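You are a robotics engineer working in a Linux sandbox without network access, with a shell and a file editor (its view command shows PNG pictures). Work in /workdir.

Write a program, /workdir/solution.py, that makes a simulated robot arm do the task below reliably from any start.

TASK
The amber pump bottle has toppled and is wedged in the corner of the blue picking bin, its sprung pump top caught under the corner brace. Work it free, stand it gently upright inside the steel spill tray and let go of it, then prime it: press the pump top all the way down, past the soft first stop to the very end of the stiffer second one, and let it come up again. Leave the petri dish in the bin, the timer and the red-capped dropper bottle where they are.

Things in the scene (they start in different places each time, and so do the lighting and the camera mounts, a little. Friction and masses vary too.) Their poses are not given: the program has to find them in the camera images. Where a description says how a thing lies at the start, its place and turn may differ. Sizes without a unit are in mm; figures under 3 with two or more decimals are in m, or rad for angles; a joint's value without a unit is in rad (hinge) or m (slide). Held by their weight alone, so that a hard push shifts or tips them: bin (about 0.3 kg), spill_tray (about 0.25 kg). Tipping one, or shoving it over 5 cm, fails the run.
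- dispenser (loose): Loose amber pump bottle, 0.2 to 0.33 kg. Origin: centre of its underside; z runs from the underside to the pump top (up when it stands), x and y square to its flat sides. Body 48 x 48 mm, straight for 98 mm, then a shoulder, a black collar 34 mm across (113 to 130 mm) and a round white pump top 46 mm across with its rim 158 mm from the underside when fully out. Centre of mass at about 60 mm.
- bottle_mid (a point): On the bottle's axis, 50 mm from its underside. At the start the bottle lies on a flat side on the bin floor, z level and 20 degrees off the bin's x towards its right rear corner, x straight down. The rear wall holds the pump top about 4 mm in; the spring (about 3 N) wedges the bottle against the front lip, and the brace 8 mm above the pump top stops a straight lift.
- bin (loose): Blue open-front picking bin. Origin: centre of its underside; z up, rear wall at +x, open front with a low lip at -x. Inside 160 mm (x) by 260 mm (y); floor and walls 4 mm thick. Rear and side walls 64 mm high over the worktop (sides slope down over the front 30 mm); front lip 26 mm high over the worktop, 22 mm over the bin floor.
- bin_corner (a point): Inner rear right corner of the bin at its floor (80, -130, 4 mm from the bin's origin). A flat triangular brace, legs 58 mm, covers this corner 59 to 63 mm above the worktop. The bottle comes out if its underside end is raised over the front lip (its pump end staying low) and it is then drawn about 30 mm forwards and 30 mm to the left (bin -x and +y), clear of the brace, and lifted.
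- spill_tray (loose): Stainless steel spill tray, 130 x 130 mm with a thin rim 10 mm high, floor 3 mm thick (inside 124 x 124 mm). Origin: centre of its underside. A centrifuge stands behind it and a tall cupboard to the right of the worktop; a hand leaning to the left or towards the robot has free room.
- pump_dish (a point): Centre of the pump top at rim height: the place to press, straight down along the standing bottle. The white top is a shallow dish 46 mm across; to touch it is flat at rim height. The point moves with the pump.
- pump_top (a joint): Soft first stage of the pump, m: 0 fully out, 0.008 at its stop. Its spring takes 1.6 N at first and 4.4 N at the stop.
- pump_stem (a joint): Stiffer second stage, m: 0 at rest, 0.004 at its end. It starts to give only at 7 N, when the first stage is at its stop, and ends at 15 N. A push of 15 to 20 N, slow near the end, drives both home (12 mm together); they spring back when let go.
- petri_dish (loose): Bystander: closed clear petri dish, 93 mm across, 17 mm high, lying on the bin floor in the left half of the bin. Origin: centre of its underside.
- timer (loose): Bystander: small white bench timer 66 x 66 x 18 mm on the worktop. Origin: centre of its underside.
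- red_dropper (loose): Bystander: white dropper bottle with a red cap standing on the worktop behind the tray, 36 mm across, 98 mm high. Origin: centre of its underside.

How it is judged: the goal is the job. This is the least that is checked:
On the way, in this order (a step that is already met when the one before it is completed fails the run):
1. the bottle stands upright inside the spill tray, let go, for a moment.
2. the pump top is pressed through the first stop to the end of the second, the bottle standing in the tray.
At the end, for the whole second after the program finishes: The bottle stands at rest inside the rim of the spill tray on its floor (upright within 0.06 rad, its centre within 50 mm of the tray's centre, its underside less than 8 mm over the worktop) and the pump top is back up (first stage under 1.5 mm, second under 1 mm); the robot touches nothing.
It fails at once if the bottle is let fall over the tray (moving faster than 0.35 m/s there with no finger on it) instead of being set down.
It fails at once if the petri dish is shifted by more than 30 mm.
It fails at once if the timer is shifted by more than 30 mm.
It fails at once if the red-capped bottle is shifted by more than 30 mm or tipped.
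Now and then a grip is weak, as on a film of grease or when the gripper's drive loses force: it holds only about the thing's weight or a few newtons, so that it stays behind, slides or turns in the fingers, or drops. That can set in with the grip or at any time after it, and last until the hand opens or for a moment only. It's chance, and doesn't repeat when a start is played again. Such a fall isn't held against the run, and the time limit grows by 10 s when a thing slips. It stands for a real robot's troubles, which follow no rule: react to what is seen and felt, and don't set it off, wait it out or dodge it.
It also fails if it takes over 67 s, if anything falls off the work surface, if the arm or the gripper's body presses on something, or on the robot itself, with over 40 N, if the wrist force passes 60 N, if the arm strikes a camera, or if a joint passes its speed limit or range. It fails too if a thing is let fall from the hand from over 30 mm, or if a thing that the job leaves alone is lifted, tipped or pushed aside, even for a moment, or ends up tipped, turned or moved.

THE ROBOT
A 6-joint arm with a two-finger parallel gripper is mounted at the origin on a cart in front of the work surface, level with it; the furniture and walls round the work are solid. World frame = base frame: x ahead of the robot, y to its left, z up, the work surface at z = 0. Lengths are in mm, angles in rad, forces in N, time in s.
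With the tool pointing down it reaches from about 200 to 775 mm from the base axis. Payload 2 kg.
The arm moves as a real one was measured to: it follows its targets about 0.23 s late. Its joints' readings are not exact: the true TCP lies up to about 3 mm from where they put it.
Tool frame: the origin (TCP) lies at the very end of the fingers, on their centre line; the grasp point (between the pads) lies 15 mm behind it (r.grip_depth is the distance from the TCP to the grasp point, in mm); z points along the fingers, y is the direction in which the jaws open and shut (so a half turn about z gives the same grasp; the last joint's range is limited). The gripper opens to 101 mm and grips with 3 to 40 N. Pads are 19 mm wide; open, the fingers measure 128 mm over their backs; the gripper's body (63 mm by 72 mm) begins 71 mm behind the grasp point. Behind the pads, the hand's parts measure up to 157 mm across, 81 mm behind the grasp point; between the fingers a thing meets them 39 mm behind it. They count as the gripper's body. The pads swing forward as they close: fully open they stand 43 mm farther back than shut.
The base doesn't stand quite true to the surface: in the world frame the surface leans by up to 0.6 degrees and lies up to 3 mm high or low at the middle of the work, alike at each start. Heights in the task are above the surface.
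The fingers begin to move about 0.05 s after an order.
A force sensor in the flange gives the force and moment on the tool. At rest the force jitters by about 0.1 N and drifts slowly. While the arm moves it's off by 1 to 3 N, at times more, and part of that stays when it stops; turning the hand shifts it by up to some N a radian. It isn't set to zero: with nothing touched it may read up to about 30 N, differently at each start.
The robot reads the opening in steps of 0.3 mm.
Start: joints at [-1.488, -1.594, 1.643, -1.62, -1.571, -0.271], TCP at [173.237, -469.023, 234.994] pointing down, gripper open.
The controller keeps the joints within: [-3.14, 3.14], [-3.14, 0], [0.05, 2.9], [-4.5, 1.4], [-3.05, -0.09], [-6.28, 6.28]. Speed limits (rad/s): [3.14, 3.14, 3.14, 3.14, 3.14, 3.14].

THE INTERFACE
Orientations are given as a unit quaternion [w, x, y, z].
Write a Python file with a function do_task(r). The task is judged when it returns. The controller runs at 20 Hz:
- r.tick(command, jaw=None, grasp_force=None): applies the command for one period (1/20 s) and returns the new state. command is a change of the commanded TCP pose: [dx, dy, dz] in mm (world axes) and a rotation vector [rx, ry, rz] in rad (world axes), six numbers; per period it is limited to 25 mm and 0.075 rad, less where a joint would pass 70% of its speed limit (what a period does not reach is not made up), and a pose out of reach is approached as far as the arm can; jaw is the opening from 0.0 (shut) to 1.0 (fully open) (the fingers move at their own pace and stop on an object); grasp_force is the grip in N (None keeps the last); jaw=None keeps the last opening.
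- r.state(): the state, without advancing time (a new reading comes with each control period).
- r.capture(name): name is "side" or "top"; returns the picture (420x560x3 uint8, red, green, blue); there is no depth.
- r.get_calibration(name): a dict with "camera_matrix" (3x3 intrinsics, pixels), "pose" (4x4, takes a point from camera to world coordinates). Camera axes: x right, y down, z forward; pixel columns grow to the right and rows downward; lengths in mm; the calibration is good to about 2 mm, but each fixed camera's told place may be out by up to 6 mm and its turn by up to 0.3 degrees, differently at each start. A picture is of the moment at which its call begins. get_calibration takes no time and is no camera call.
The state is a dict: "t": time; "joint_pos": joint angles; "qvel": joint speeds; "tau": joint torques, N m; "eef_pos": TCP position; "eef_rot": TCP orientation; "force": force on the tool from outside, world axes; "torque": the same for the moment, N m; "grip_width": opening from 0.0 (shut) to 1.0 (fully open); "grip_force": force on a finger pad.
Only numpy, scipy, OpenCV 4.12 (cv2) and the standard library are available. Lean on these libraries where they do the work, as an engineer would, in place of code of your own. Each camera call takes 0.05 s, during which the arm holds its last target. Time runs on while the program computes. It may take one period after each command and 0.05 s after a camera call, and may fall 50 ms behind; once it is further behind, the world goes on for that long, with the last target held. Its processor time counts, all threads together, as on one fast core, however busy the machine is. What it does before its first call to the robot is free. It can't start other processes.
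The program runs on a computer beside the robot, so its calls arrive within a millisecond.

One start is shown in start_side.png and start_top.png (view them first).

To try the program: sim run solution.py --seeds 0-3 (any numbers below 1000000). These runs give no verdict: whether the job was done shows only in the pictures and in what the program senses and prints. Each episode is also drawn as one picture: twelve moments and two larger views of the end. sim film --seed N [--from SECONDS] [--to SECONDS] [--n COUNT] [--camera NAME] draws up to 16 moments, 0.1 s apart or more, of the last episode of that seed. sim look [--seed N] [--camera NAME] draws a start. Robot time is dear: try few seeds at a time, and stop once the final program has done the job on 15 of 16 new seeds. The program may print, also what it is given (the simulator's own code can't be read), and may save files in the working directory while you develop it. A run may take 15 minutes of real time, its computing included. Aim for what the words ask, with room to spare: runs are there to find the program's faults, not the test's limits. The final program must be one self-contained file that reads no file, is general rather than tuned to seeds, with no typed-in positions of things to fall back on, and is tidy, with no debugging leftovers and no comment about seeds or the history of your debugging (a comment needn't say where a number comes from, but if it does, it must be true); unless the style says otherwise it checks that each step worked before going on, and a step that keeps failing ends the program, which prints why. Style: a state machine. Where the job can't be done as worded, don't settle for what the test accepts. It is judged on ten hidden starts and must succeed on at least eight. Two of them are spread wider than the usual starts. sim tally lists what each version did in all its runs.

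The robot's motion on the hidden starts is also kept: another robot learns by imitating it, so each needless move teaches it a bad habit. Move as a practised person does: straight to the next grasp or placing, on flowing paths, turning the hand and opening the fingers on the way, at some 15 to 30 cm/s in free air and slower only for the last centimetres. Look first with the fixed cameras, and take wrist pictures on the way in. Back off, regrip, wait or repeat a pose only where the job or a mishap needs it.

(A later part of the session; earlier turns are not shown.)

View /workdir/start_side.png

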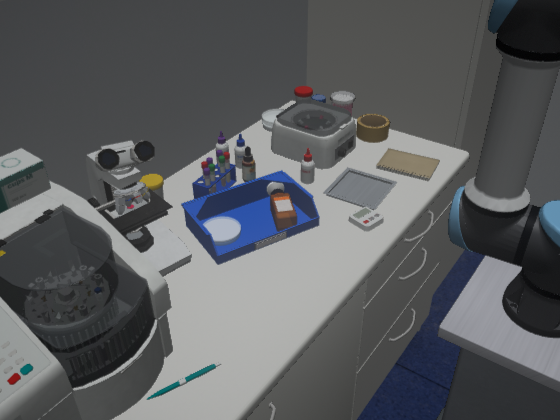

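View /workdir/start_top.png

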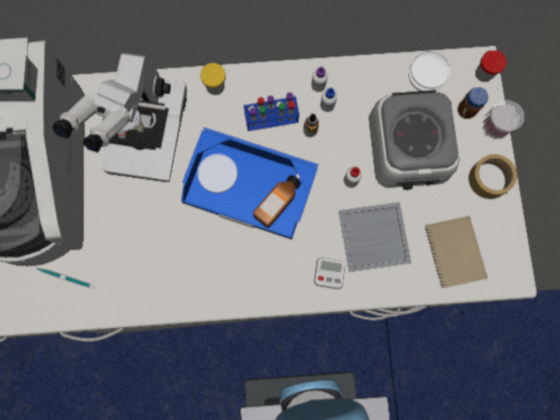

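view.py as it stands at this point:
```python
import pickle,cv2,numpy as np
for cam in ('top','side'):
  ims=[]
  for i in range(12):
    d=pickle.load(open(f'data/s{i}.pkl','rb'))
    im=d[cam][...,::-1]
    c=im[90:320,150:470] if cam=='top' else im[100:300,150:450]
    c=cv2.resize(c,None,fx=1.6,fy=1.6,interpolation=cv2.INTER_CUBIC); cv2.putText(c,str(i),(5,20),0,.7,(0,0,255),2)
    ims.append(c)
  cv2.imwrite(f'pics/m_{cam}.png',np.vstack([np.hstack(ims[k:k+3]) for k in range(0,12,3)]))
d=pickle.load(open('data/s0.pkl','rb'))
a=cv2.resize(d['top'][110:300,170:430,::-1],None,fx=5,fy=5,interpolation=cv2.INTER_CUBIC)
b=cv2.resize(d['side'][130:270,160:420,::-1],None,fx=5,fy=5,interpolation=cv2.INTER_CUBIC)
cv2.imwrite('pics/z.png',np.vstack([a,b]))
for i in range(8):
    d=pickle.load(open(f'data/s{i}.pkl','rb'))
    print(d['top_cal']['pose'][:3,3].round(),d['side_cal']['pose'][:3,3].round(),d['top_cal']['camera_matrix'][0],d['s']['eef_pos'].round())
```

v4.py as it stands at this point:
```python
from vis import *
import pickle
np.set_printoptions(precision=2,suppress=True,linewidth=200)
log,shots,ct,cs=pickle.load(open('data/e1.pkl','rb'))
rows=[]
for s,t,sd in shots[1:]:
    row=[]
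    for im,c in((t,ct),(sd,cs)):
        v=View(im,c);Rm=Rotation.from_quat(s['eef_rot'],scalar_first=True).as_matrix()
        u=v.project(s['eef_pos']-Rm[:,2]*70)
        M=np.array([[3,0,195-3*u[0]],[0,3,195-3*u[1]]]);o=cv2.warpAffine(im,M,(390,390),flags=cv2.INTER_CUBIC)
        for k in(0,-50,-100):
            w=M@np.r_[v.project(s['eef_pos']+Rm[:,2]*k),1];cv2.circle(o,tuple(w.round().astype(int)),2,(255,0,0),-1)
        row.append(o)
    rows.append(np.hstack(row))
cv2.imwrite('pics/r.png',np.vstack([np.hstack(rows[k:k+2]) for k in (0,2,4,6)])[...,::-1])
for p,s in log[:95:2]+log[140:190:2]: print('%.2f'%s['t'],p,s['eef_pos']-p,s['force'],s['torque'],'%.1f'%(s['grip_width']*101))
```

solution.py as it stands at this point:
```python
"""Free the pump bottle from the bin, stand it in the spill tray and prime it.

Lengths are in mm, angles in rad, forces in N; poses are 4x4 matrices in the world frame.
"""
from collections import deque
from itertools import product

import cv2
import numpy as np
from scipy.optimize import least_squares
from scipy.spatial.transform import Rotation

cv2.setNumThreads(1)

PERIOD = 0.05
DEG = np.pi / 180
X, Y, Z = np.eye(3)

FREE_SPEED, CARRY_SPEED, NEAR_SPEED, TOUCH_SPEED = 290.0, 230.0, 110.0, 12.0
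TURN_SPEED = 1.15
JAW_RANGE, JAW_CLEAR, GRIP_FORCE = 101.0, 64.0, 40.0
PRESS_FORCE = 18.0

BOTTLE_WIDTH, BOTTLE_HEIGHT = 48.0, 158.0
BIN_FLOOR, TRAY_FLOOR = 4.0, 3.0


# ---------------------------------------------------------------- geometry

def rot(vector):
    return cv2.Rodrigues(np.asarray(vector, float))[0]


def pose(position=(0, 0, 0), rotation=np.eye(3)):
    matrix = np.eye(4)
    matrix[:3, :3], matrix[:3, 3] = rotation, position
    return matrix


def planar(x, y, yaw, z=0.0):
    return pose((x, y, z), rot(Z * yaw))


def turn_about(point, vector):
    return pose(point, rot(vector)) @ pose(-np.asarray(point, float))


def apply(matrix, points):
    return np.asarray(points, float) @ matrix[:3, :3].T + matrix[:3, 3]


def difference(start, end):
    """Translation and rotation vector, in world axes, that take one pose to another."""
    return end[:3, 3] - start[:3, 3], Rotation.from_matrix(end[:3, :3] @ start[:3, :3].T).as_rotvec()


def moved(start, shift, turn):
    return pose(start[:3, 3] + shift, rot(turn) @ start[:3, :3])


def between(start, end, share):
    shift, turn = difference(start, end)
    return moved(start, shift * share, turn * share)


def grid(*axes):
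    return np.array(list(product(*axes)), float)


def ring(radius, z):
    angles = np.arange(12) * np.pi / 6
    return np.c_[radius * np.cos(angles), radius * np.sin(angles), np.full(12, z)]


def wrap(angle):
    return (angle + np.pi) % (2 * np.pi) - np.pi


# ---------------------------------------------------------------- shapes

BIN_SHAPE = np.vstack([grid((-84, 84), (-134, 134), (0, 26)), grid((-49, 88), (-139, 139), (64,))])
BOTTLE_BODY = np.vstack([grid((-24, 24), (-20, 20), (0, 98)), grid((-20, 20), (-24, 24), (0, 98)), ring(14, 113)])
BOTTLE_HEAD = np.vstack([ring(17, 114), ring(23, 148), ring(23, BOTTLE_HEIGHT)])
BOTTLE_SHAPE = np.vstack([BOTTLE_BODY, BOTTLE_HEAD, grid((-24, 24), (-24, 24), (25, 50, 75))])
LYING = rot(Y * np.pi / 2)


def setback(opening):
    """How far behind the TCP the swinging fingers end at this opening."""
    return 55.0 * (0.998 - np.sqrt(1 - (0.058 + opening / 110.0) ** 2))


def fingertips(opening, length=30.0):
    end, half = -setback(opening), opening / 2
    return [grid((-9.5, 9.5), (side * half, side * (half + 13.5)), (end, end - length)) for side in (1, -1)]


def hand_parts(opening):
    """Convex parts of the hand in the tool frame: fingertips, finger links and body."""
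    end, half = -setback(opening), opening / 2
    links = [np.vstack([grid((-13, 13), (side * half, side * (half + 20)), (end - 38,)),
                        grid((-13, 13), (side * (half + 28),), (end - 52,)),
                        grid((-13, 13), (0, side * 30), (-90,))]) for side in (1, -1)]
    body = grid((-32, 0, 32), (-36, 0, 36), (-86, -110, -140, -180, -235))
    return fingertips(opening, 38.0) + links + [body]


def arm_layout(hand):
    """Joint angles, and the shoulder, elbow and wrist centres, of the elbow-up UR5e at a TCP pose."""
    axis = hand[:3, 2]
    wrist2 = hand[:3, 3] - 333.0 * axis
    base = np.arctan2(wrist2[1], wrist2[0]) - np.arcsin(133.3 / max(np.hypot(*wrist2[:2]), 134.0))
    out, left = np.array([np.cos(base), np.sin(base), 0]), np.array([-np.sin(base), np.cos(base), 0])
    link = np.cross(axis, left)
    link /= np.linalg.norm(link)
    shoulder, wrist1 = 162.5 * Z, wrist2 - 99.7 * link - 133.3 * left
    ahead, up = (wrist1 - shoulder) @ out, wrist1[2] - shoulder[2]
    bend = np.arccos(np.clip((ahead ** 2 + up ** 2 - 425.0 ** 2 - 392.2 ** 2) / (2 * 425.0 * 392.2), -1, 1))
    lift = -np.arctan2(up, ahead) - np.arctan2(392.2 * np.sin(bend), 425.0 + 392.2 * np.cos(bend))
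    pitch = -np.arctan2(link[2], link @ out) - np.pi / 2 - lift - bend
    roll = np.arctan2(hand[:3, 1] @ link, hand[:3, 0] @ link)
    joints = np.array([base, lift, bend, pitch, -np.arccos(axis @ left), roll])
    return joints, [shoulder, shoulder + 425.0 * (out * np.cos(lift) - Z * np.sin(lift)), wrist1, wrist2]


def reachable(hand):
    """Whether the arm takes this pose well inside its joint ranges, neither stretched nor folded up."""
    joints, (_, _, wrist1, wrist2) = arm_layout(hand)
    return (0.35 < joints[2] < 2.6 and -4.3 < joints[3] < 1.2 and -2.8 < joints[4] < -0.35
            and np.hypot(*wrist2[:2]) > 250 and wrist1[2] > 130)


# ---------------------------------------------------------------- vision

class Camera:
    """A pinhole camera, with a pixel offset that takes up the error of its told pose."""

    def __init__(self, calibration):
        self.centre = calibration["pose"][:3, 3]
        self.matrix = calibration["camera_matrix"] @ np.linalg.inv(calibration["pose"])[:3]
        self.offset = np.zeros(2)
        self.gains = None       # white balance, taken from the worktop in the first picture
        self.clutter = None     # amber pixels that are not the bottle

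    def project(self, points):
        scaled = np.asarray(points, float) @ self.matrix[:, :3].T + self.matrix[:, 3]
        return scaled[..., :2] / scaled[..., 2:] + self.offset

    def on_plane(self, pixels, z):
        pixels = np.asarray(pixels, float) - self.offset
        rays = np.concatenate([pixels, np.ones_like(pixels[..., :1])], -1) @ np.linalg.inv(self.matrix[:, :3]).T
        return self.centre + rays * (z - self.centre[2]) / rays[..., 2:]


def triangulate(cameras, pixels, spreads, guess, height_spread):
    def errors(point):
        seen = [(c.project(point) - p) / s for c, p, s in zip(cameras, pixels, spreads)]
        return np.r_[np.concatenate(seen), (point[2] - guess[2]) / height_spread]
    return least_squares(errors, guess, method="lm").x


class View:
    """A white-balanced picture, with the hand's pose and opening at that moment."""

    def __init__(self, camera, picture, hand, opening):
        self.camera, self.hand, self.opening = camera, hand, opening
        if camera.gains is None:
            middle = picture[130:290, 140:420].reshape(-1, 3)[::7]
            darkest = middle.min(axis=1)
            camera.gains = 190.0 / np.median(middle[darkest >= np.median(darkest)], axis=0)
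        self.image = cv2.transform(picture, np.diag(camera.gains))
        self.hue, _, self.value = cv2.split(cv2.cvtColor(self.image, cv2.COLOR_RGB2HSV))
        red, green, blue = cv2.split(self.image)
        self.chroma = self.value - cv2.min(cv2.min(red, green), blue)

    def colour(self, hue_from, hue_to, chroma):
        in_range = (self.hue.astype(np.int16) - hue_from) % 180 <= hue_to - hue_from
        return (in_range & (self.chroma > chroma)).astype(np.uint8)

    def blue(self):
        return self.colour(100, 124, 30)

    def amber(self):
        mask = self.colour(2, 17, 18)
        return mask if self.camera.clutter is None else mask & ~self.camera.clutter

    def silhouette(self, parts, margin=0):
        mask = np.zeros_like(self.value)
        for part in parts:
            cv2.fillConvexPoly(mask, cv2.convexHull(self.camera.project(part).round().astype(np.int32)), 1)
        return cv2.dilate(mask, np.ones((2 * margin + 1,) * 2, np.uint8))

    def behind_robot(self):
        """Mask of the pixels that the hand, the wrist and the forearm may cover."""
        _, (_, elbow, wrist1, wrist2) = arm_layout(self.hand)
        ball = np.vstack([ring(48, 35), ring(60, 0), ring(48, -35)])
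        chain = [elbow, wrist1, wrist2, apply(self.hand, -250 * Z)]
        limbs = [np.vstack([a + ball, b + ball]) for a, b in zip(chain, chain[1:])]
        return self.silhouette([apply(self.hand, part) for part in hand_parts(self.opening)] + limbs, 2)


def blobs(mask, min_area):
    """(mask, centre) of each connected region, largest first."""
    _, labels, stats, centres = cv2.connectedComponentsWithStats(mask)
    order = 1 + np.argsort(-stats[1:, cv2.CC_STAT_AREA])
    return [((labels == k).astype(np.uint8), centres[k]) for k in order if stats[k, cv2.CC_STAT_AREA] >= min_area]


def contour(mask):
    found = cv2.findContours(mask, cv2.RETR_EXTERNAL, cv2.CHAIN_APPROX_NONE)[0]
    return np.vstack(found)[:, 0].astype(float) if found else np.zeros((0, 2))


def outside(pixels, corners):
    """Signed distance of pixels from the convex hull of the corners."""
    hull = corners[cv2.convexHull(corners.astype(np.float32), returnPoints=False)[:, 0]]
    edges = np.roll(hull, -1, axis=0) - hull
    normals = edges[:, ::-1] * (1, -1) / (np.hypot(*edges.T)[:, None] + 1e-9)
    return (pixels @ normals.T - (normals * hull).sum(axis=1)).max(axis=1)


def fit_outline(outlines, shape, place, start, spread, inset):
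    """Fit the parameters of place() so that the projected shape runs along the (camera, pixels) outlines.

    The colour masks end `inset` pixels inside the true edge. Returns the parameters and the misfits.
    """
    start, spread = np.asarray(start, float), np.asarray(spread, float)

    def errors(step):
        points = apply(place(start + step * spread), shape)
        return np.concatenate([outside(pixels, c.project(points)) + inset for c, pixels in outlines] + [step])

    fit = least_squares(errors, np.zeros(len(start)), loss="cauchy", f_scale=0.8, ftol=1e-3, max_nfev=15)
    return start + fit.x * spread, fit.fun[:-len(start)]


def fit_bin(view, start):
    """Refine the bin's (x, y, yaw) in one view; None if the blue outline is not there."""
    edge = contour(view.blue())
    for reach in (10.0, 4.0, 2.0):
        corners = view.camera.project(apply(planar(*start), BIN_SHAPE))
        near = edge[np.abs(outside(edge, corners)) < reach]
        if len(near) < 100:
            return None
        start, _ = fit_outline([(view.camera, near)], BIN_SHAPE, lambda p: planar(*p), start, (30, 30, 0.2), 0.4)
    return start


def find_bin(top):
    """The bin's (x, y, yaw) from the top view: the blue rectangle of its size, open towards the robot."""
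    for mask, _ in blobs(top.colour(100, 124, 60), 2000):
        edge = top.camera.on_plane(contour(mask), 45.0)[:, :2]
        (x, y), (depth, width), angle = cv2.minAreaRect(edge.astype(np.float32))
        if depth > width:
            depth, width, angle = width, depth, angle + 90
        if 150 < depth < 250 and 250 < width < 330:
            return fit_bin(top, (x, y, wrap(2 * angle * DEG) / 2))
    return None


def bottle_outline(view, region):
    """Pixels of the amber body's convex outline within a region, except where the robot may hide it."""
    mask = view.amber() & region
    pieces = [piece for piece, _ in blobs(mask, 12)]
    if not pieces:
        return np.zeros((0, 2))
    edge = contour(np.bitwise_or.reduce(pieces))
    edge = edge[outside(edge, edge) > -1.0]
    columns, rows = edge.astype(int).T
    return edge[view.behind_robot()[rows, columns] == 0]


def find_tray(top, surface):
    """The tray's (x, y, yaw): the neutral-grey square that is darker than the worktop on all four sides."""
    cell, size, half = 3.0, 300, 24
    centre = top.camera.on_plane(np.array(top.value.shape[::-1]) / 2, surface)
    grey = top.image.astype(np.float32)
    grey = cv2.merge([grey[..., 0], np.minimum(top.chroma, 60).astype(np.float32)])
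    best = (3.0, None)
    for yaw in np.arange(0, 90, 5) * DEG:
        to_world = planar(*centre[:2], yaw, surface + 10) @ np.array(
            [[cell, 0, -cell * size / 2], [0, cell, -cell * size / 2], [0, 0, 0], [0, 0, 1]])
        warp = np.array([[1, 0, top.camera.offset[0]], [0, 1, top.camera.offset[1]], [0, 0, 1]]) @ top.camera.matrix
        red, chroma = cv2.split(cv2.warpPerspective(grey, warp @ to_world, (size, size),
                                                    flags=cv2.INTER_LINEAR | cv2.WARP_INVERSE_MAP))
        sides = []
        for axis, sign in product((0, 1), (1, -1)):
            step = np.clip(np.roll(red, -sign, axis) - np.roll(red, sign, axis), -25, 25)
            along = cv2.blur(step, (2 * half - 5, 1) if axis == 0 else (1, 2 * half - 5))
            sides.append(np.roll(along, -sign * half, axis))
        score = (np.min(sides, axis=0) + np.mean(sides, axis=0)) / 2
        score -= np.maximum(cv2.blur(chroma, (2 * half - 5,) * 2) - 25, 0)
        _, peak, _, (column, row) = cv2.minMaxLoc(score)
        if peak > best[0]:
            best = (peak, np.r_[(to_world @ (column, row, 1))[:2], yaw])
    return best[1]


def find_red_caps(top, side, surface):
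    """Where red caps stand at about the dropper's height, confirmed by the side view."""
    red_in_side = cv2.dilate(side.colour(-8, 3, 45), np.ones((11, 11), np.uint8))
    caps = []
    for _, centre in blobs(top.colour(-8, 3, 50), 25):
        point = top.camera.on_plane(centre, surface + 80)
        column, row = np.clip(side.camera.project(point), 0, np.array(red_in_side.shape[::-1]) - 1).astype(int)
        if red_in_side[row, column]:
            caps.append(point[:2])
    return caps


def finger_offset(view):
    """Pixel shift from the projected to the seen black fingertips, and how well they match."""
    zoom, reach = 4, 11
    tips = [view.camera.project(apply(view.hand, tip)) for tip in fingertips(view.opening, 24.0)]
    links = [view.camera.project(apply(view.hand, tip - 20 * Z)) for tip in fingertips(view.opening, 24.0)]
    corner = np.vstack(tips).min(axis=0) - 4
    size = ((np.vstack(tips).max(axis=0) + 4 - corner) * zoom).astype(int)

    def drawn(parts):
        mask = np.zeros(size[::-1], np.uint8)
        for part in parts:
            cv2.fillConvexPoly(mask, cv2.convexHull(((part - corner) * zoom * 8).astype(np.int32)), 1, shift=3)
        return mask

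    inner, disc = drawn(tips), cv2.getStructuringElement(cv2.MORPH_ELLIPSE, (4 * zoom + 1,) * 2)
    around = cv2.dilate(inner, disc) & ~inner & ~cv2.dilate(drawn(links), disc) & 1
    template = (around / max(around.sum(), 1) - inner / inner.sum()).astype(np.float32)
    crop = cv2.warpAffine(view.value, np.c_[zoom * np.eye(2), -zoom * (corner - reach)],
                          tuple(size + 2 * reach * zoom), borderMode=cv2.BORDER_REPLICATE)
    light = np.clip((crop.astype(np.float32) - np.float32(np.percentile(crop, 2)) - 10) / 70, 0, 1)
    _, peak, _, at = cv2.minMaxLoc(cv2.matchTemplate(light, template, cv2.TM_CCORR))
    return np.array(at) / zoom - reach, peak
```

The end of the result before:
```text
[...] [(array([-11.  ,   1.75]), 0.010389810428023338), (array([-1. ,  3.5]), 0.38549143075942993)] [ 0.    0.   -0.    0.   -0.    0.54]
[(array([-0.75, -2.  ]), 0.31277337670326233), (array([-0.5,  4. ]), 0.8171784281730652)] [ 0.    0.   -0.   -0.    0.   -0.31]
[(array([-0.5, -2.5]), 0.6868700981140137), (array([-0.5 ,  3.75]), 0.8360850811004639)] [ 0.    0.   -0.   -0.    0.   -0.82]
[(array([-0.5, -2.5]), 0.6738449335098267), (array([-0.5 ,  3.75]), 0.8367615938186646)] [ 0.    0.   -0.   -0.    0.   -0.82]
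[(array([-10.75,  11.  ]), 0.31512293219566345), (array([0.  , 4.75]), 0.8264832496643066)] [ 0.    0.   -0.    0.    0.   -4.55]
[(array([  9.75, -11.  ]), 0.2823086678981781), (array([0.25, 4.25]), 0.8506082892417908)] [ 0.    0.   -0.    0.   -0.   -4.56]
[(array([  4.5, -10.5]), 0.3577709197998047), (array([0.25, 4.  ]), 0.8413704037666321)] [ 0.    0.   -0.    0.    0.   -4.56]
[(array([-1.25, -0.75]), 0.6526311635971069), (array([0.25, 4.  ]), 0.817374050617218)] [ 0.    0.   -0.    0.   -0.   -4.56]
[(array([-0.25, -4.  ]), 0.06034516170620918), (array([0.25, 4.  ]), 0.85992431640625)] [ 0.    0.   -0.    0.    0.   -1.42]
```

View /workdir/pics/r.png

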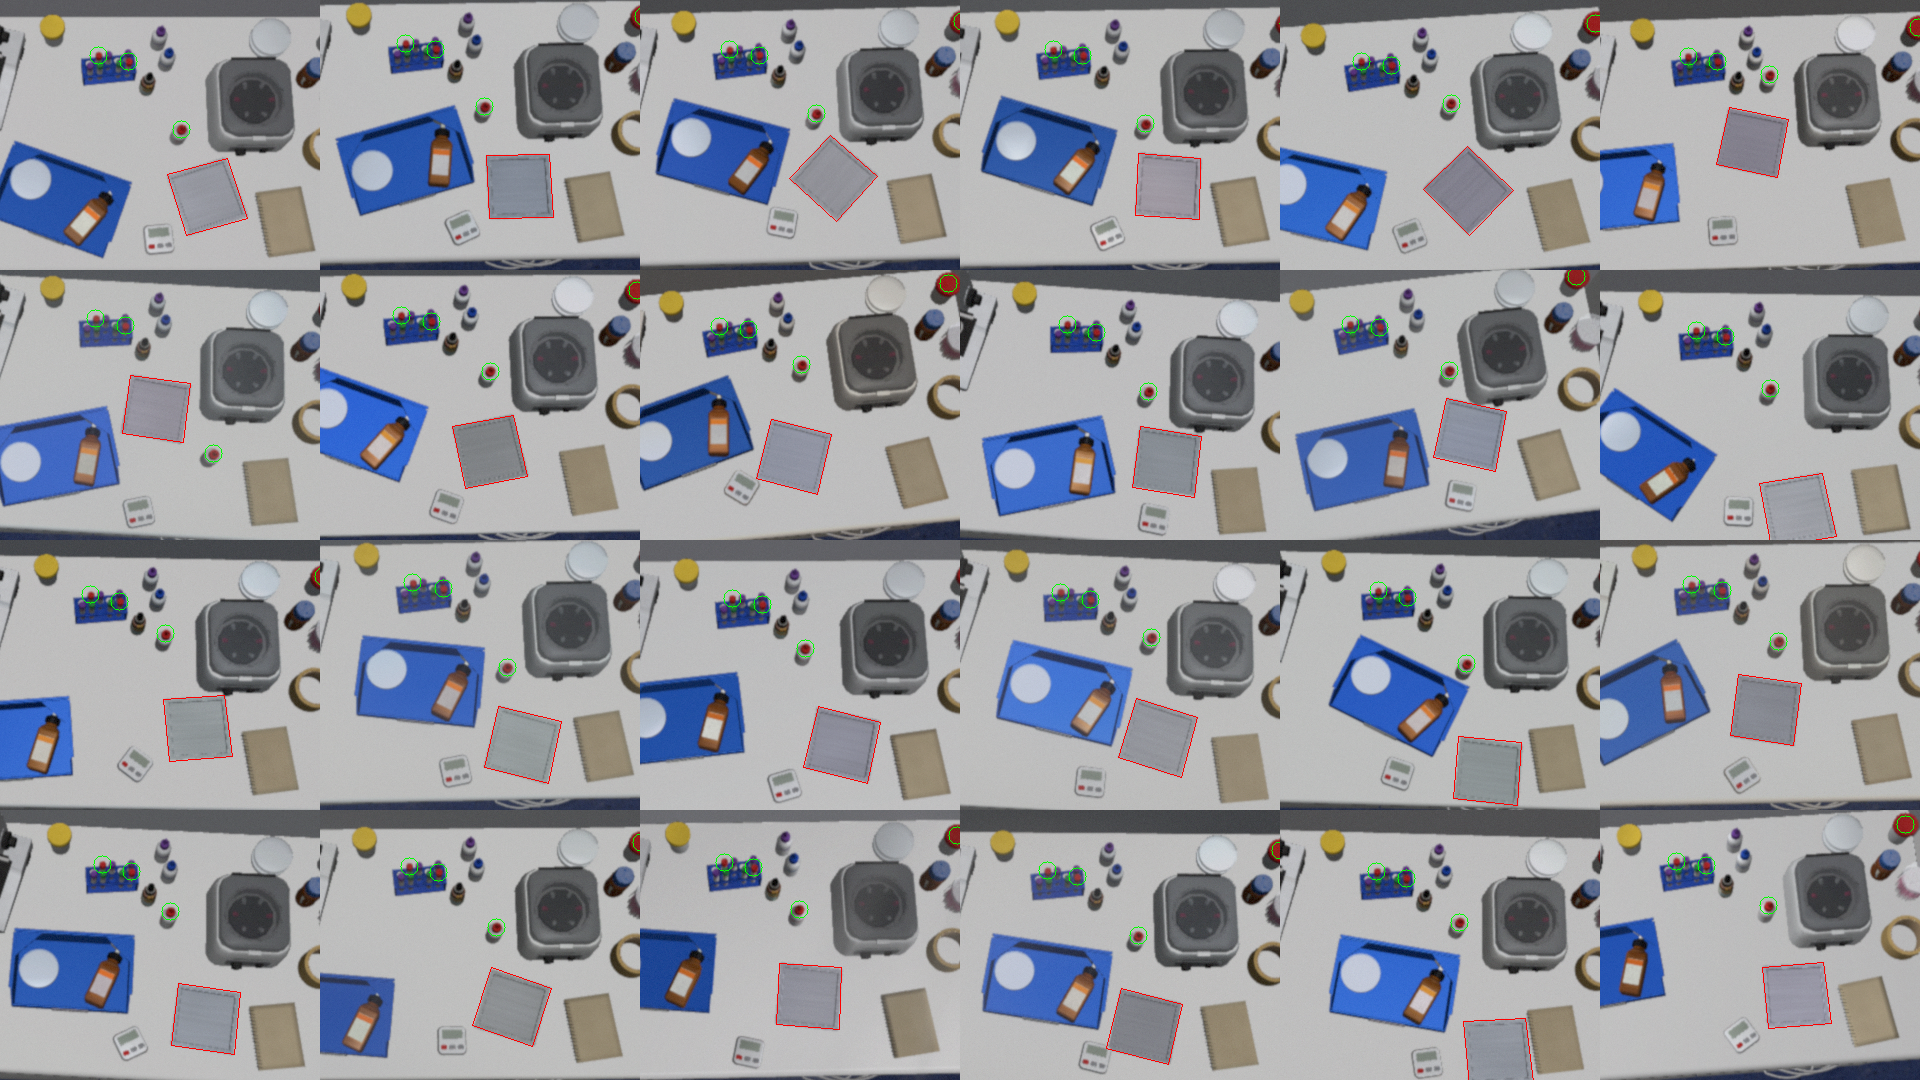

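```bash
cd /workdir; sed -i 's/roll = np.arctan2(hand/roll = -np.arctan2(hand/' solution.py; cat > t4.py <<'E'
from solution import *
import pickle,time
np.set_printoptions(precision=2,suppress=True,linewidth=200)
def hp(s): return pose(s['eef_pos'],Rotation.from_quat(s['eef_rot'],scalar_first=True).as_matrix())
D=[]
for i in range(24):
    d=pickle.load(open(f'data/s{i}.pkl','rb'))
    t,s=[View(Camera(d[n+'_cal']),d[n],hp(d['s']),101) for n in('top','side')]
    b=find_bin(t);b2=fit_bin(s,b)
    for v,bb in((t,b),(s,b2)):
        B=planar(*bb);D.append((v,B,bottle_outline(v,v.silhouette([apply(B,BIN_SHAPE)]))))
def shape(p):
    c,z0,z1,r,z2=p
    return np.vstack([grid((-24,24),(c-24,24-c),(z0,z1)),grid((c-24,24-c),(-24,24),(z0,z1)),grid((c-24,24-c),(c-24,24-c),(0,)),ring(r,z2)])
def pl(p): return planar(*p,28)@pose(rotation=LYING)
f=least_squares(lambda p:np.concatenate([outside(o,v.camera.project(apply(B@pl([p[0],p[1],-20*DEG]),shape(p[2:7]))))+p[7+j%2] for j,(v,B,o) in enumerate(D)]),[-72,-53,4,2,98,14,113,1.3,.9],loss='cauchy',f_scale=.6);p=f.x;print(p,np.median(abs(f.fun)))
O=np.array([fit_outline([(v.camera,o)],shape(p[2:7]),lambda q:B@pl(q),(-72,-50,-.35),(20,20,.2),p[7+j%2])[0]*[1,1,57.3] for j,(v,B,o) in enumerate(D)])
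print(O[::2].mean(0),O[::2].std(0),O[1::2].mean(0),O[1::2].std(0))
ims=[]
for j in (0,1,2,3,26,27,20,21,30,31,34,35):
    v,B,o=D[j];u=v.camera.project(apply(B@pl([p[0],p[1],-20*DEG]),shape(p[2:7])));c=(u.mean(0)-[35,35]).round()
    im=cv2.warpAffine(v.image,np.array([[6,0,-6*c[0]],[0,6,-6*c[1]]]),(420,420),flags=cv2.INTER_NEAREST)
    cv2.polylines(im,[cv2.convexHull(((u-c)*6).astype('i4'))],1,(255,0,0))
    for q in o: cv2.circle(im,tuple(((q-c)*6).astype(int)),1,(0,255,0),-1)
    ims.append(im)
cv2.imwrite('pics/r.png',np.vstack([np.hstack(ims[k:k+4]) for k in (0,4,8)])[...,::-1])
E
python3 t4.py
```

View /workdir/pics/r.png

```text
[-71.96 -53.86   3.36   6.96  91.81  12.99 115.98   1.67   1.27] 0.3333737252910899
[-72.   -53.12 -20.9 ] [0.49 0.54 0.4 ] [-70.91 -53.33 -20.45] [1.62 1.72 0.51]
```

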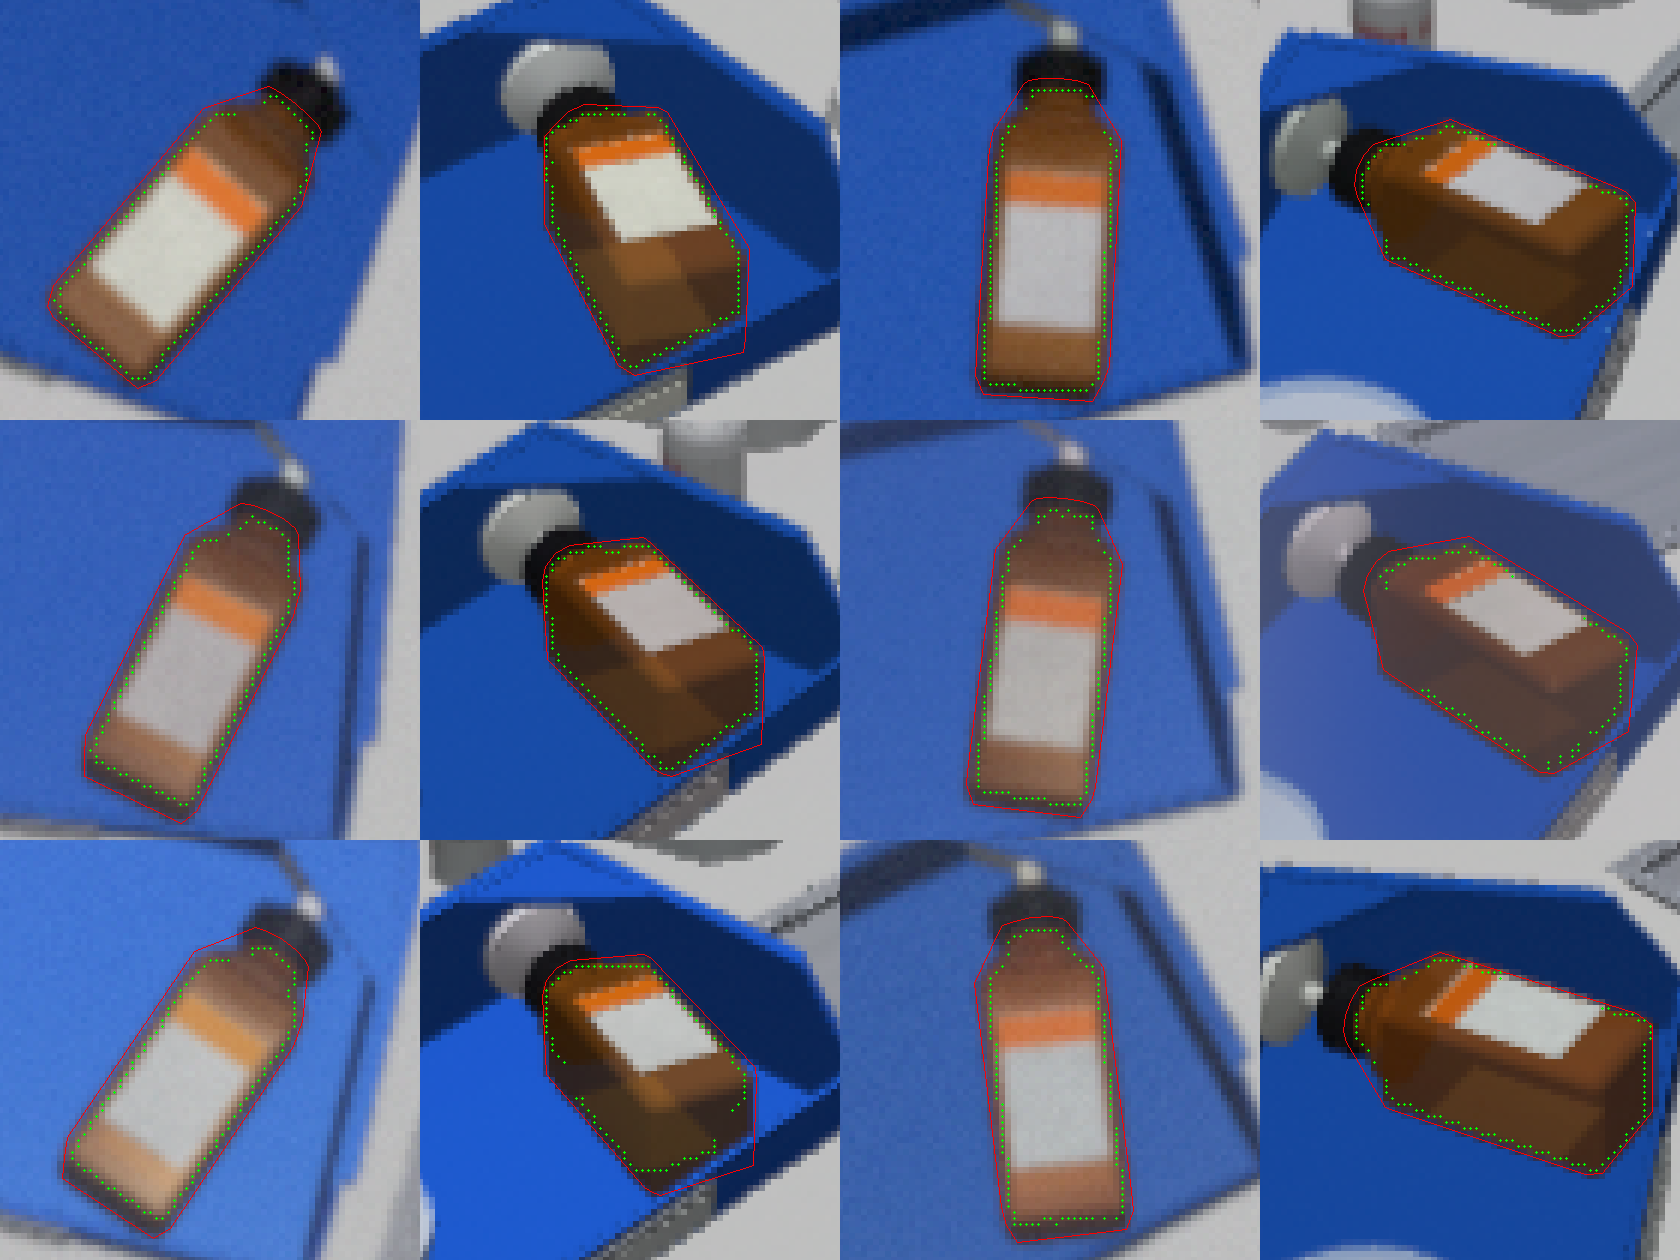

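```bash
cd /workdir; python3 - <<'E'
s=open('solution.py').read()
s=s.replace('''BOTTLE_BODY = np.vstack([grid((-24, 24), (-20, 20), (0, 98)), grid((-20, 20), (-24, 24), (0, 98)), ring(14, 113)])
''','''BOTTLE_BODY = np.vstack([grid((-24, 24), (-20.5, 20.5), (6, 93)), grid((-20.5, 20.5), (-24, 24), (6, 93)),
                         grid((-20.5, 20.5), (-20.5, 20.5), (0,)), ring(13, 115)])
''')
s=s.replace('''def fit_outline(outlines, shape, place, start, spread, inset):
    """Fit the parameters of place() so that the projected shape runs along the (camera, pixels) outlines.

    The colour masks end `inset` pixels inside the true edge. Returns the parameters and the misfits.
    """
    start, spread = np.asarray(start, float), np.asarray(spread, float)

    def errors(step):
        points = apply(place(start + step * spread), shape)
        return np.concatenate([outside(pixels, c.project(points)) + inset for c, pixels in outlines] + [step])

    fit = least_squares(errors, np.zeros(len(start)), loss="cauchy", f_scale=0.8, ftol=1e-3, max_nfev=15)
    return start + fit.x * spread, fit.fun[:-len(start)]
''','''def fit_outline(outlines, shape, place, start, spread, inset):
    """Fit the parameters of place() so that the projected shape runs along the (camera, pixels) outlines.

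    Colour masks end about `inset` pixels inside the true edge; how far exactly is fitted too.
    Returns the parameters and each pixel's misfit.
    """
    start, spread, count = np.asarray(start, float), np.asarray(spread, float), len(start)

    def errors(step):
        points = apply(place(start + step[:count] * spread), shape)
        misfits = [outside(pixels, camera.project(points)) + inset + 0.8 * np.tanh(0.3 * extra)
                   for (camera, pixels), extra in zip(outlines, step[count:])]
        return np.concatenate(misfits + [step])

    steps = np.zeros(count + len(outlines))
    fit = least_squares(errors, steps, loss="cauchy", f_scale=0.8, x_scale="jac", ftol=1e-3, max_nfev=15)
    return start + fit.x[:count] * spread, fit.fun[:-len(steps)]
''')
s+='''

def wedged_bottle(top, bin_pose):
    """The bottle's pose where it lies in the bin at the start, or None."""
    edge = bottle_outline(top, top.silhouette([apply(bin_pose, BIN_SHAPE)]))
    if len(edge) < 40:
        return None
    height = BIN_FLOOR + BOTTLE_WIDTH / 2
    middle = apply(np.linalg.inv(bin_pose), top.camera.on_plane(edge.mean(axis=0), bin_pose[2, 3] + height))

    def place(p):
        return bin_pose @ planar(*p, height) @ pose(-52 * X, LYING)

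    found, misfit = fit_outline([(top.camera, edge)], BOTTLE_BODY, place, (*middle[:2], -20 * DEG), (20, 20, 0.004), 1.2)
    return place(found) if np.median(np.abs(misfit)) < 1.0 else None


# ---------------------------------------------------------------- planning

def filled(parts, step=9.0):
    """Points spread through convex parts, about `step` apart."""
    shares = np.linspace(0, 1, 7)[:, None, None, None]
    points = np.vstack([(shares * part[:, None] + (1 - shares) * part[None]).reshape(-1, 3) for part in parts])
    return points[np.unique(np.round(points / step), axis=0, return_index=True)[1]]


OPEN_HAND = filled([part[part[:, 2] > -200] for part in hand_parts(JAW_CLEAR)])


def grip_pose(lean, height, depth):
    """The TCP in the bottle's frame, for a hand that comes from its -x side and leans towards the pump.

    The fingertips end `height` above the underside and `depth` beyond the near face.
    """
    rotation = LYING.T @ rot(Y * lean) @ np.diag([1.0, -1.0, -1.0])
    return pose((depth - BOTTLE_WIDTH / 2, 0, height), rotation) @ pose(setback(BOTTLE_WIDTH) * Z)


# Shallow, so that the knuckles stay above the bin's side wall.
CORNER_GRIP = grip_pose(30 * DEG, 54.0, 18.0)


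class Scene:
    """What has been seen of the worktop."""

    def __init__(self, bin_pose, tray, caps):
        self.bin, self.tray, self.caps = bin_pose, tray, caps

    @property
    def surface(self):
        return self.bin[2, 3]

    def boxes(self):
        in_bin = [(pose((84, 0, 32)), (4, 138, 32)), (pose((-82, 0, 13)), (2, 134, 13))]
        for side in (1, -1):
            in_bin += [(pose((8, 134 * side, 32)), (76, 4, 32)), (pose((-76, 132 * side, 23)), (8, 2, 23)),
                       (planar(58, 108 * side, side * np.pi / 4, 61), (10, 31, 2))]
        return ([(self.bin @ place, half) for place, half in in_bin]
                + [(pose((*cap, self.surface + 50)), (20, 20, 50)) for cap in self.caps])

    def clearance(self, points):
        """Distance of the points from the bin's walls and braces and from the red-capped bottles."""
        points = points[points[:, 2] < self.surface + 140]
        least = 40.0
        for place, half in self.boxes() if len(points) else ():
            beyond = np.abs((points - place[:3, 3]) @ place[:3, :3]) - half
            gaps = np.linalg.norm(np.maximum(beyond, 0), axis=1) + np.minimum(beyond.max(axis=1), 0)
            least = min(least, gaps.min())
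        return least

    def hand_clearance(self, hand):
        """The same for the open hand, which also has to stay above low things such as the timer."""
        points = apply(hand, OPEN_HAND)
        return min(self.clearance(points), points[:, 2].min() - self.surface - 12)


def upright_hand(hand, position):
    """The hand turned the shortest way to point straight down, with its TCP at the position."""
    axis = np.cross(hand[:3, 2], -Z)
    angle = np.arccos(np.clip(-hand[2, 2], -1, 1))
    return pose(position, rot(axis / (np.linalg.norm(axis) + 1e-9) * angle) @ hand[:3, :3])


def plan_placing(scene, hand, grip):
    """The hand's pose with the bottle standing in the tray, reached with the least turning; or None."""
    best_cost, best = np.inf, None
    spots = [(0, 0)] + list(ring(13, 0)[::2, :2])
    options = []
    for yaw, spot in product(np.arange(0, 360, 10) * DEG, spots):
        standing = planar(*(scene.tray[:2, 3] + spot), yaw, scene.surface + TRAY_FLOOR)
        goal = standing @ grip
        heading = np.arctan2(-goal[1, 2], -goal[0, 2]) % (2 * np.pi)
        # There is free room only to the left and towards the robot.
        if -goal[2, 2] > np.cos(25 * DEG) or 88 * DEG < heading < 200 * DEG:
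            turn = np.linalg.norm(cv2.Rodrigues(goal[:3, :3] @ hand[:3, :3].T)[0])
            options.append((turn + 0.02 * np.hypot(*spot), goal))
    for cost, goal in sorted(options, key=lambda option: option[0]):
        if cost >= best_cost:
            break
        if reachable(goal) and reachable(pose(100 * Z) @ goal):
            room = scene.hand_clearance(goal)
            cost += 0.08 * max(20 - room, 0)
            if room > 4 and cost < best_cost:
                best_cost, best = cost, goal
    return best


def plan_carry(scene, hand, grip, placing):
    """The two corners of the lowest arch that takes the held bottle clear of everything to the tray."""
    load = np.vstack([apply(np.linalg.inv(grip), filled([BOTTLE_SHAPE[::3], BOTTLE_HEAD], 14.0)), OPEN_HAND[::4]])
    for rise, drop in ((125, 45), (140, 60), (150, 80), (175, 60), (180, 100), (200, 130)):
        first = pose((*hand[:2, 3], max(scene.surface + rise, hand[2, 3] + 20)), between(hand, placing, 0.2)[:3, :3])
        second = pose(drop * Z) @ placing
        swept = np.vstack([apply(between(first, second, share), load) for share in np.linspace(0, 1, 9)])
        if scene.clearance(swept) > 20:
            break
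    return first, second


def freeing_path(scene, bottle):
    """Bottle poses that raise its underside over the lip, pump end low, and draw it from under the brace."""
    pump = apply(bottle, 154 * Z)
    across = np.cross(Z, bottle[:3, 2])
    across /= np.linalg.norm(across)
    draw = scene.bin[:3, :3] @ (-32, 32, 0)
    return [pose(2 * Z) @ turn_about(pump, across * 13 * DEG) @ bottle,
            pose(2 * Z + draw) @ turn_about(pump, across * 15.5 * DEG) @ bottle]


# ---------------------------------------------------------------- the arm

class Arm:
    """Streams setpoints through a moving average, so that straight legs join into one flowing path."""

    BLEND = 6

    def __init__(self, robot):
        self.robot, self.state = robot, robot.state()
        self.cameras = {name: Camera(robot.get_calibration(name)) for name in ("top", "side")}
        self.target = self.hand
        self.setpoints = deque([self.target] * self.BLEND, maxlen=self.BLEND)
        self.forces = deque([self.state["force"]], maxlen=6)
        self.bias = np.zeros(3)
        self.jaw, self.grip_force = JAW_RANGE, GRIP_FORCE

    @property
    def hand(self):
        return pose(self.state["eef_pos"], Rotation.from_quat(self.state["eef_rot"], scalar_first=True).as_matrix())

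    @property
    def opening(self):
        return self.state["grip_width"] * JAW_RANGE

    @property
    def setpoint(self):
        return self.setpoints[-1]

    @property
    def force(self):
        return self.state["force"] - self.bias

    def tare(self):
        self.bias = np.mean(self.forces, axis=0)

    def view(self, name):
        self.state = self.robot.state()
        return View(self.cameras[name], self.robot.capture(name), self.hand, self.opening)

    def step(self, setpoint=None):
        """Run one period towards the blended setpoints, in a step that the controller will not cut short."""
        self.setpoints.append(self.setpoint if setpoint is None else setpoint)
        shift, turn = np.mean([difference(self.target, each) for each in self.setpoints], axis=0)
        joints = wrap(arm_layout(moved(self.target, shift, turn))[0] - arm_layout(self.target)[0])
        excess = max(1.0, np.linalg.norm(shift) / 24.5, np.linalg.norm(turn) / 0.073, np.abs(joints).max() / 0.1)
        self.target = moved(self.target, shift / excess, turn / excess)
        self.state = self.robot.tick(np.r_[shift, turn] / excess, jaw=self.jaw / JAW_RANGE, grasp_force=self.grip_force)
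        self.forces.append(self.state["force"])

    def jump(self, setpoint):
        """Run one period towards the setpoint without blending."""
        self.setpoints.extend([setpoint] * self.BLEND)
        self.step()

    def leg(self, goal, speed, turn_speed=TURN_SPEED):
        """Setpoints, one a period, along the straight line to the goal."""
        start = self.setpoint
        shift, turn = difference(start, goal)
        count = int(np.ceil(max(np.linalg.norm(shift) / speed, np.linalg.norm(turn) / turn_speed, 1e-6) / PERIOD))
        return [moved(start, shift * k / count, turn * k / count) for k in range(1, count + 1)]

    def follow(self, setpoints, alarm=None):
        """Returns False, with the arm stopped where it is, if the alarm goes off on the way."""
        for setpoint in setpoints:
            self.step(setpoint)
            if alarm is not None and alarm():
                self.jump(self.hand)
                return False
        return True

    def go(self, goal, speed, alarm=None):
        return self.follow(self.leg(goal, speed), alarm)

    def look_on_the_way(self, setpoints):
        """Follow four setpoints, taking a picture with each camera; the step after each makes up for it."""
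        views = []
        for name, skipped, following in zip(self.cameras, setpoints[0::2], setpoints[1::2]):
            views.append(self.view(name))
            self.setpoints.append(skipped)
            self.step(following)
        return views

    def settle(self, within=1.0, alarm=None):
        """Let the arm catch up with its last setpoint."""
        for _ in range(30):
            shift, turn = difference(self.hand, self.setpoint)
            if np.linalg.norm(shift) + 100 * np.linalg.norm(turn) < within:
                break
            if not self.follow([self.setpoint], alarm):
                return False
        return True


# ---------------------------------------------------------------- the job

class Job:
    def __init__(self, robot):
        self.arm = Arm(robot)
        self.home = self.arm.hand

    def survey(self):
        top, side = self.arm.view("top"), self.arm.view("side")
        seen_top = find_bin(top)
        seen_side = fit_bin(side, seen_top)
        tray = find_tray(top, 0.0)
        bottle = wedged_bottle(top, planar(*seen_top))
        in_bin = np.linalg.inv(planar(*seen_top)) @ bottle
        mark = apply(in_bin, 54 * Z)
        self.sightings = [v.camera.project(apply(planar(*seen), mark)) for v, seen in ((top, seen_top), (side, seen_side))]
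        self.mark = apply(planar(*seen_top), mark)
        self.bottle = bottle
        self.scene = Scene(planar(*seen_top), planar(*tray), find_red_caps(top, side, 0.0))
        for view, seen in ((top, seen_top), (side, seen_side)):
            view.camera.clutter = cv2.dilate(view.amber() & ~view.silhouette([apply(planar(*seen), BIN_SHAPE)], 2), np.ones((5, 5), np.uint8))
        self.register([None, None])
        self.grip = CORNER_GRIP
        if np.linalg.norm(difference(self.home, bottle @ self.grip)[1]) > np.linalg.norm(difference(self.home, bottle @ self.grip @ planar(0, 0, np.pi))[1]):
            self.grip = self.grip @ planar(0, 0, np.pi)
        return self.approach

    def register(self, offsets):
        cameras = list(self.arm.cameras.values())
        for camera, offset in zip(cameras, offsets):
            camera.offset = np.zeros(2) if offset is None else offset
        spreads = [2.5 if offset is None else 0.5 for offset in offsets]
        nominal = np.r_[self.mark[:2], self.mark[2] - self.scene.surface]
        mark = triangulate(cameras, self.sightings, spreads, nominal, 3.0)
        for camera, pixel in zip(cameras, self.sightings):
            camera.offset = camera.offset + pixel - camera.project(mark)
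        shift = pose(mark - self.mark)
        self.mark, self.bottle = mark, shift @ self.bottle
        self.scene = Scene(shift @ self.scene.bin, shift @ self.scene.tray, [cap + shift[:2, 3] for cap in self.scene.caps])
        print("register", offsets, shift[:3, 3].round(1), "surface", self.scene.surface)

    def approach(self):
        arm = self.arm
        arm.jaw = JAW_CLEAR
        over = pose(80 * Z) @ self.bottle @ self.grip
        arm.go(pose(between(arm.setpoint, over, 0.75)[:3, 3], over[:3, :3]), FREE_SPEED)
        path = arm.leg(over, CARRY_SPEED)
        arm.follow(path[:-4])
        views = arm.look_on_the_way(path[-4:])
        matches = [finger_offset(view) for view in views]
        print(matches)
        self.register([view.camera.offset + shift if score > 0.5 else None for view, (shift, score) in zip(views, matches)])
        grasp = self.bottle @ self.grip
        arm.go(pose(65 * Z) @ grasp, NEAR_SPEED)
        arm.tare()
        bump = lambda: np.linalg.norm(arm.force) > 8
        if not (arm.go(grasp, NEAR_SPEED, bump) and arm.settle(2.5, bump)):
            print("bump")
            return None
        return self.close

    def close(self):
        arm = self.arm
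        arm.jaw = 0.0
        for _ in range(20):
            arm.step()
            if arm.state["grip_force"] > 0.8 * GRIP_FORCE:
                break
        arm.tare()
        return self.free

    def free(self):
        arm = self.arm
        raised, drawn = [each @ self.grip for each in freeing_path(self.scene, self.bottle)]
        alarm = lambda: np.linalg.norm(arm.force) > 25 or arm.opening < 40
        print("free", arm.state["t"])
        if not (arm.go(raised, 30.0, alarm) and arm.go(drawn, 70.0, alarm)):
            return None
        return self.carry

    def carry(self):
        arm = self.arm
        self.placing = plan_placing(self.scene, arm.setpoint, self.grip)
        first, second = plan_carry(self.scene, arm.setpoint, self.grip, self.placing)
        print("carry", arm.state["t"], first[:3, 3], second[:3, 3], self.placing[:3, 2])
        alarm = lambda: arm.opening < 40
        if not (arm.go(first, 170.0, alarm) and arm.go(second, CARRY_SPEED, alarm)):
            return None
        return self.set_down

    def set_down(self):
        arm = self.arm
        arm.go(pose(6 * Z) @ self.placing, NEAR_SPEED)
        for k in range(60):
            if arm.hand[2, 3] > self.placing[2, 3] + 6:
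                arm.tare()
            arm.step(pose(-TOUCH_SPEED * PERIOD * Z) @ arm.setpoint)
            if arm.force[2] > 4:
                arm.jump(arm.hand)
                break
        print("down", arm.state["t"], arm.hand[2, 3] - self.placing[2, 3])
        self.bottle = arm.hand @ np.linalg.inv(self.grip)
        arm.jaw = JAW_CLEAR + 6
        for k in range(7):
            arm.step()
        return self.press

    def press(self):
        arm = self.arm
        top = apply(self.bottle, BOTTLE_HEIGHT * Z)
        hand = arm.setpoint
        away = -hand[:3, 2] * (1, 1, 0)
        over = upright_hand(hand, top + 25 * Z)
        arm.go(pose(hand[:3, 3] + 35 * away + 55 * Z, between(hand, over, 0.3)[:3, :3]), CARRY_SPEED)
        arm.go(pose(top + 35 * away + 22 * Z, between(hand, over, 0.8)[:3, :3]), CARRY_SPEED)
        arm.jaw = 0.0
        arm.go(over, NEAR_SPEED)
        arm.go(pose(top + 5 * Z, over[:3, :3]), 50)
        arm.settle(3)
        arm.tare()
        print("press", arm.state["t"], top)
        for k in range(100):
            speed = np.clip(20 - arm.force[2] * 1.6, 3, 20)
            arm.jump(pose(-speed * PERIOD * Z) @ arm.setpoint)
            if arm.force[2] > PRESS_FORCE:
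                arm.jump(arm.hand)
                break
        arm.follow([arm.setpoint] * 5)
        arm.go(pose(top + 40 * Z, over[:3, :3]), 80)
        arm.settle(3)
        return None


def do_task(r):
    state = Job(r).survey
    while state is not None:
        state = state()
'''
open('solution.py','w').write(s)
E
cat > rec_tail.py <<'E'


_task = do_task
def do_task(r):
    import pickle, time, traceback
    class P:
        grip_depth = 15.0
        def __init__(s): s.log=[]; s.shots=[]; s.ordered=r.state()['eef_pos'].copy(); s.mem={}
        def state(s): return r.state()
        def get_calibration(s,n): return r.get_calibration(n)
        def capture(s,n):
            st=r.state(); im=r.capture(n); s.shots.append((n,st,im)); return im
        def tick(s,c,jaw=None,grasp_force=None):
            jaw,grasp_force=FAULT(s,jaw,grasp_force)
            st=r.tick(c,jaw=jaw,grasp_force=grasp_force); s.ordered=s.ordered+c[:3]; s.log.append((s.ordered,st))
            if SNAP and len(s.log)%SNAP==0: s.capture('top'); s.capture('side')
            return st
    p=P()
    try: _task(p)
    except Exception: traceback.print_exc(file=__import__('sys').stdout)
    p.capture('top'); p.capture('side')
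    name='data/r%d.pkl'%(time.time_ns()%10**9)
    pickle.dump((p.log,p.shots,{n:r.get_calibration(n) for n in('top','side')}),open(name,'wb')); print('REC',name)
E
cat > run.sh <<'E'
#!/bin/bash
# usage: run.sh seeds [snap] [faultfile]
{ cat solution.py rec_tail.py; echo "SNAP=${2:-0}"; echo "def FAULT(s,j,f): return j,f"; [ -n "$3" ] && cat $3; } > dev.py
sim run dev.py --seeds $1 > last.log; cat last.log
awk '/^seed [0-9]+:/{gsub(":","",$2);s=$2} /REC/{print $2, "data/run" s ".pkl"}' last.log | while read a b; do mv $a $b; done
E
chmod +x run.sh
cat > trace.py <<'E'
import pickle,sys,numpy as np
np.set_printoptions(precision=1,suppress=True,linewidth=200,floatmode='fixed')
log,shots,cal=pickle.load(open(f'data/run{sys.argv[1]}.pkl','rb'))
a,b=float(sys.argv[2]),float(sys.argv[3]);n=int(sys.argv[4]) if len(sys.argv)>4 else 1
for p,s in log[::n]:
    if a<=s['t']<=b: print('%.2f'%s['t'],s['eef_pos'],p-s['eef_pos'],'F',s['force'],'T',s['torque']*100,'w %.1f g %.1f'%(s['grip_width']*101,s['grip_force']))
E
./run.sh 0-0
```

```text
seed 0: ran (16.01 s, 0.06 s of it while the program computed)
  peaks (forces smoothed over 0.04 s; joint_speed as a share of its limit): {'wrist_N': 19.29, 'joint_speed': 0.68}
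  printed:
    register [None, None] [-3.6  1.8 -1.1] surface -1.1424213522908246
    [(array([-0.75, -0.75]), 0.6989274024963379), (array([-1.5 ,  1.25]), 0.8466070294380188)]
    register [array([ 0.03422348, -2.44926638]), array([-0.49546969,  3.73003955])] [-2.2 -2.   2.8] surface 1.6499600562048364
    free 4.0583
    carry 5.5583 [433.62936311 136.20252685 151.64996006] [ 508.35424198 -177.77908486  135.10947793] [ 0.5566704  -0.66341395 -0.5       ]
    down 9.3583 -2.3832931340069337
    press 11.5583 [ 508.21847361 -177.75246791  160.26627921]
    REC data/r15361109.pkl
seed 0 drawn, picture: /workdir/pics/film_26_0.png
1 run
```

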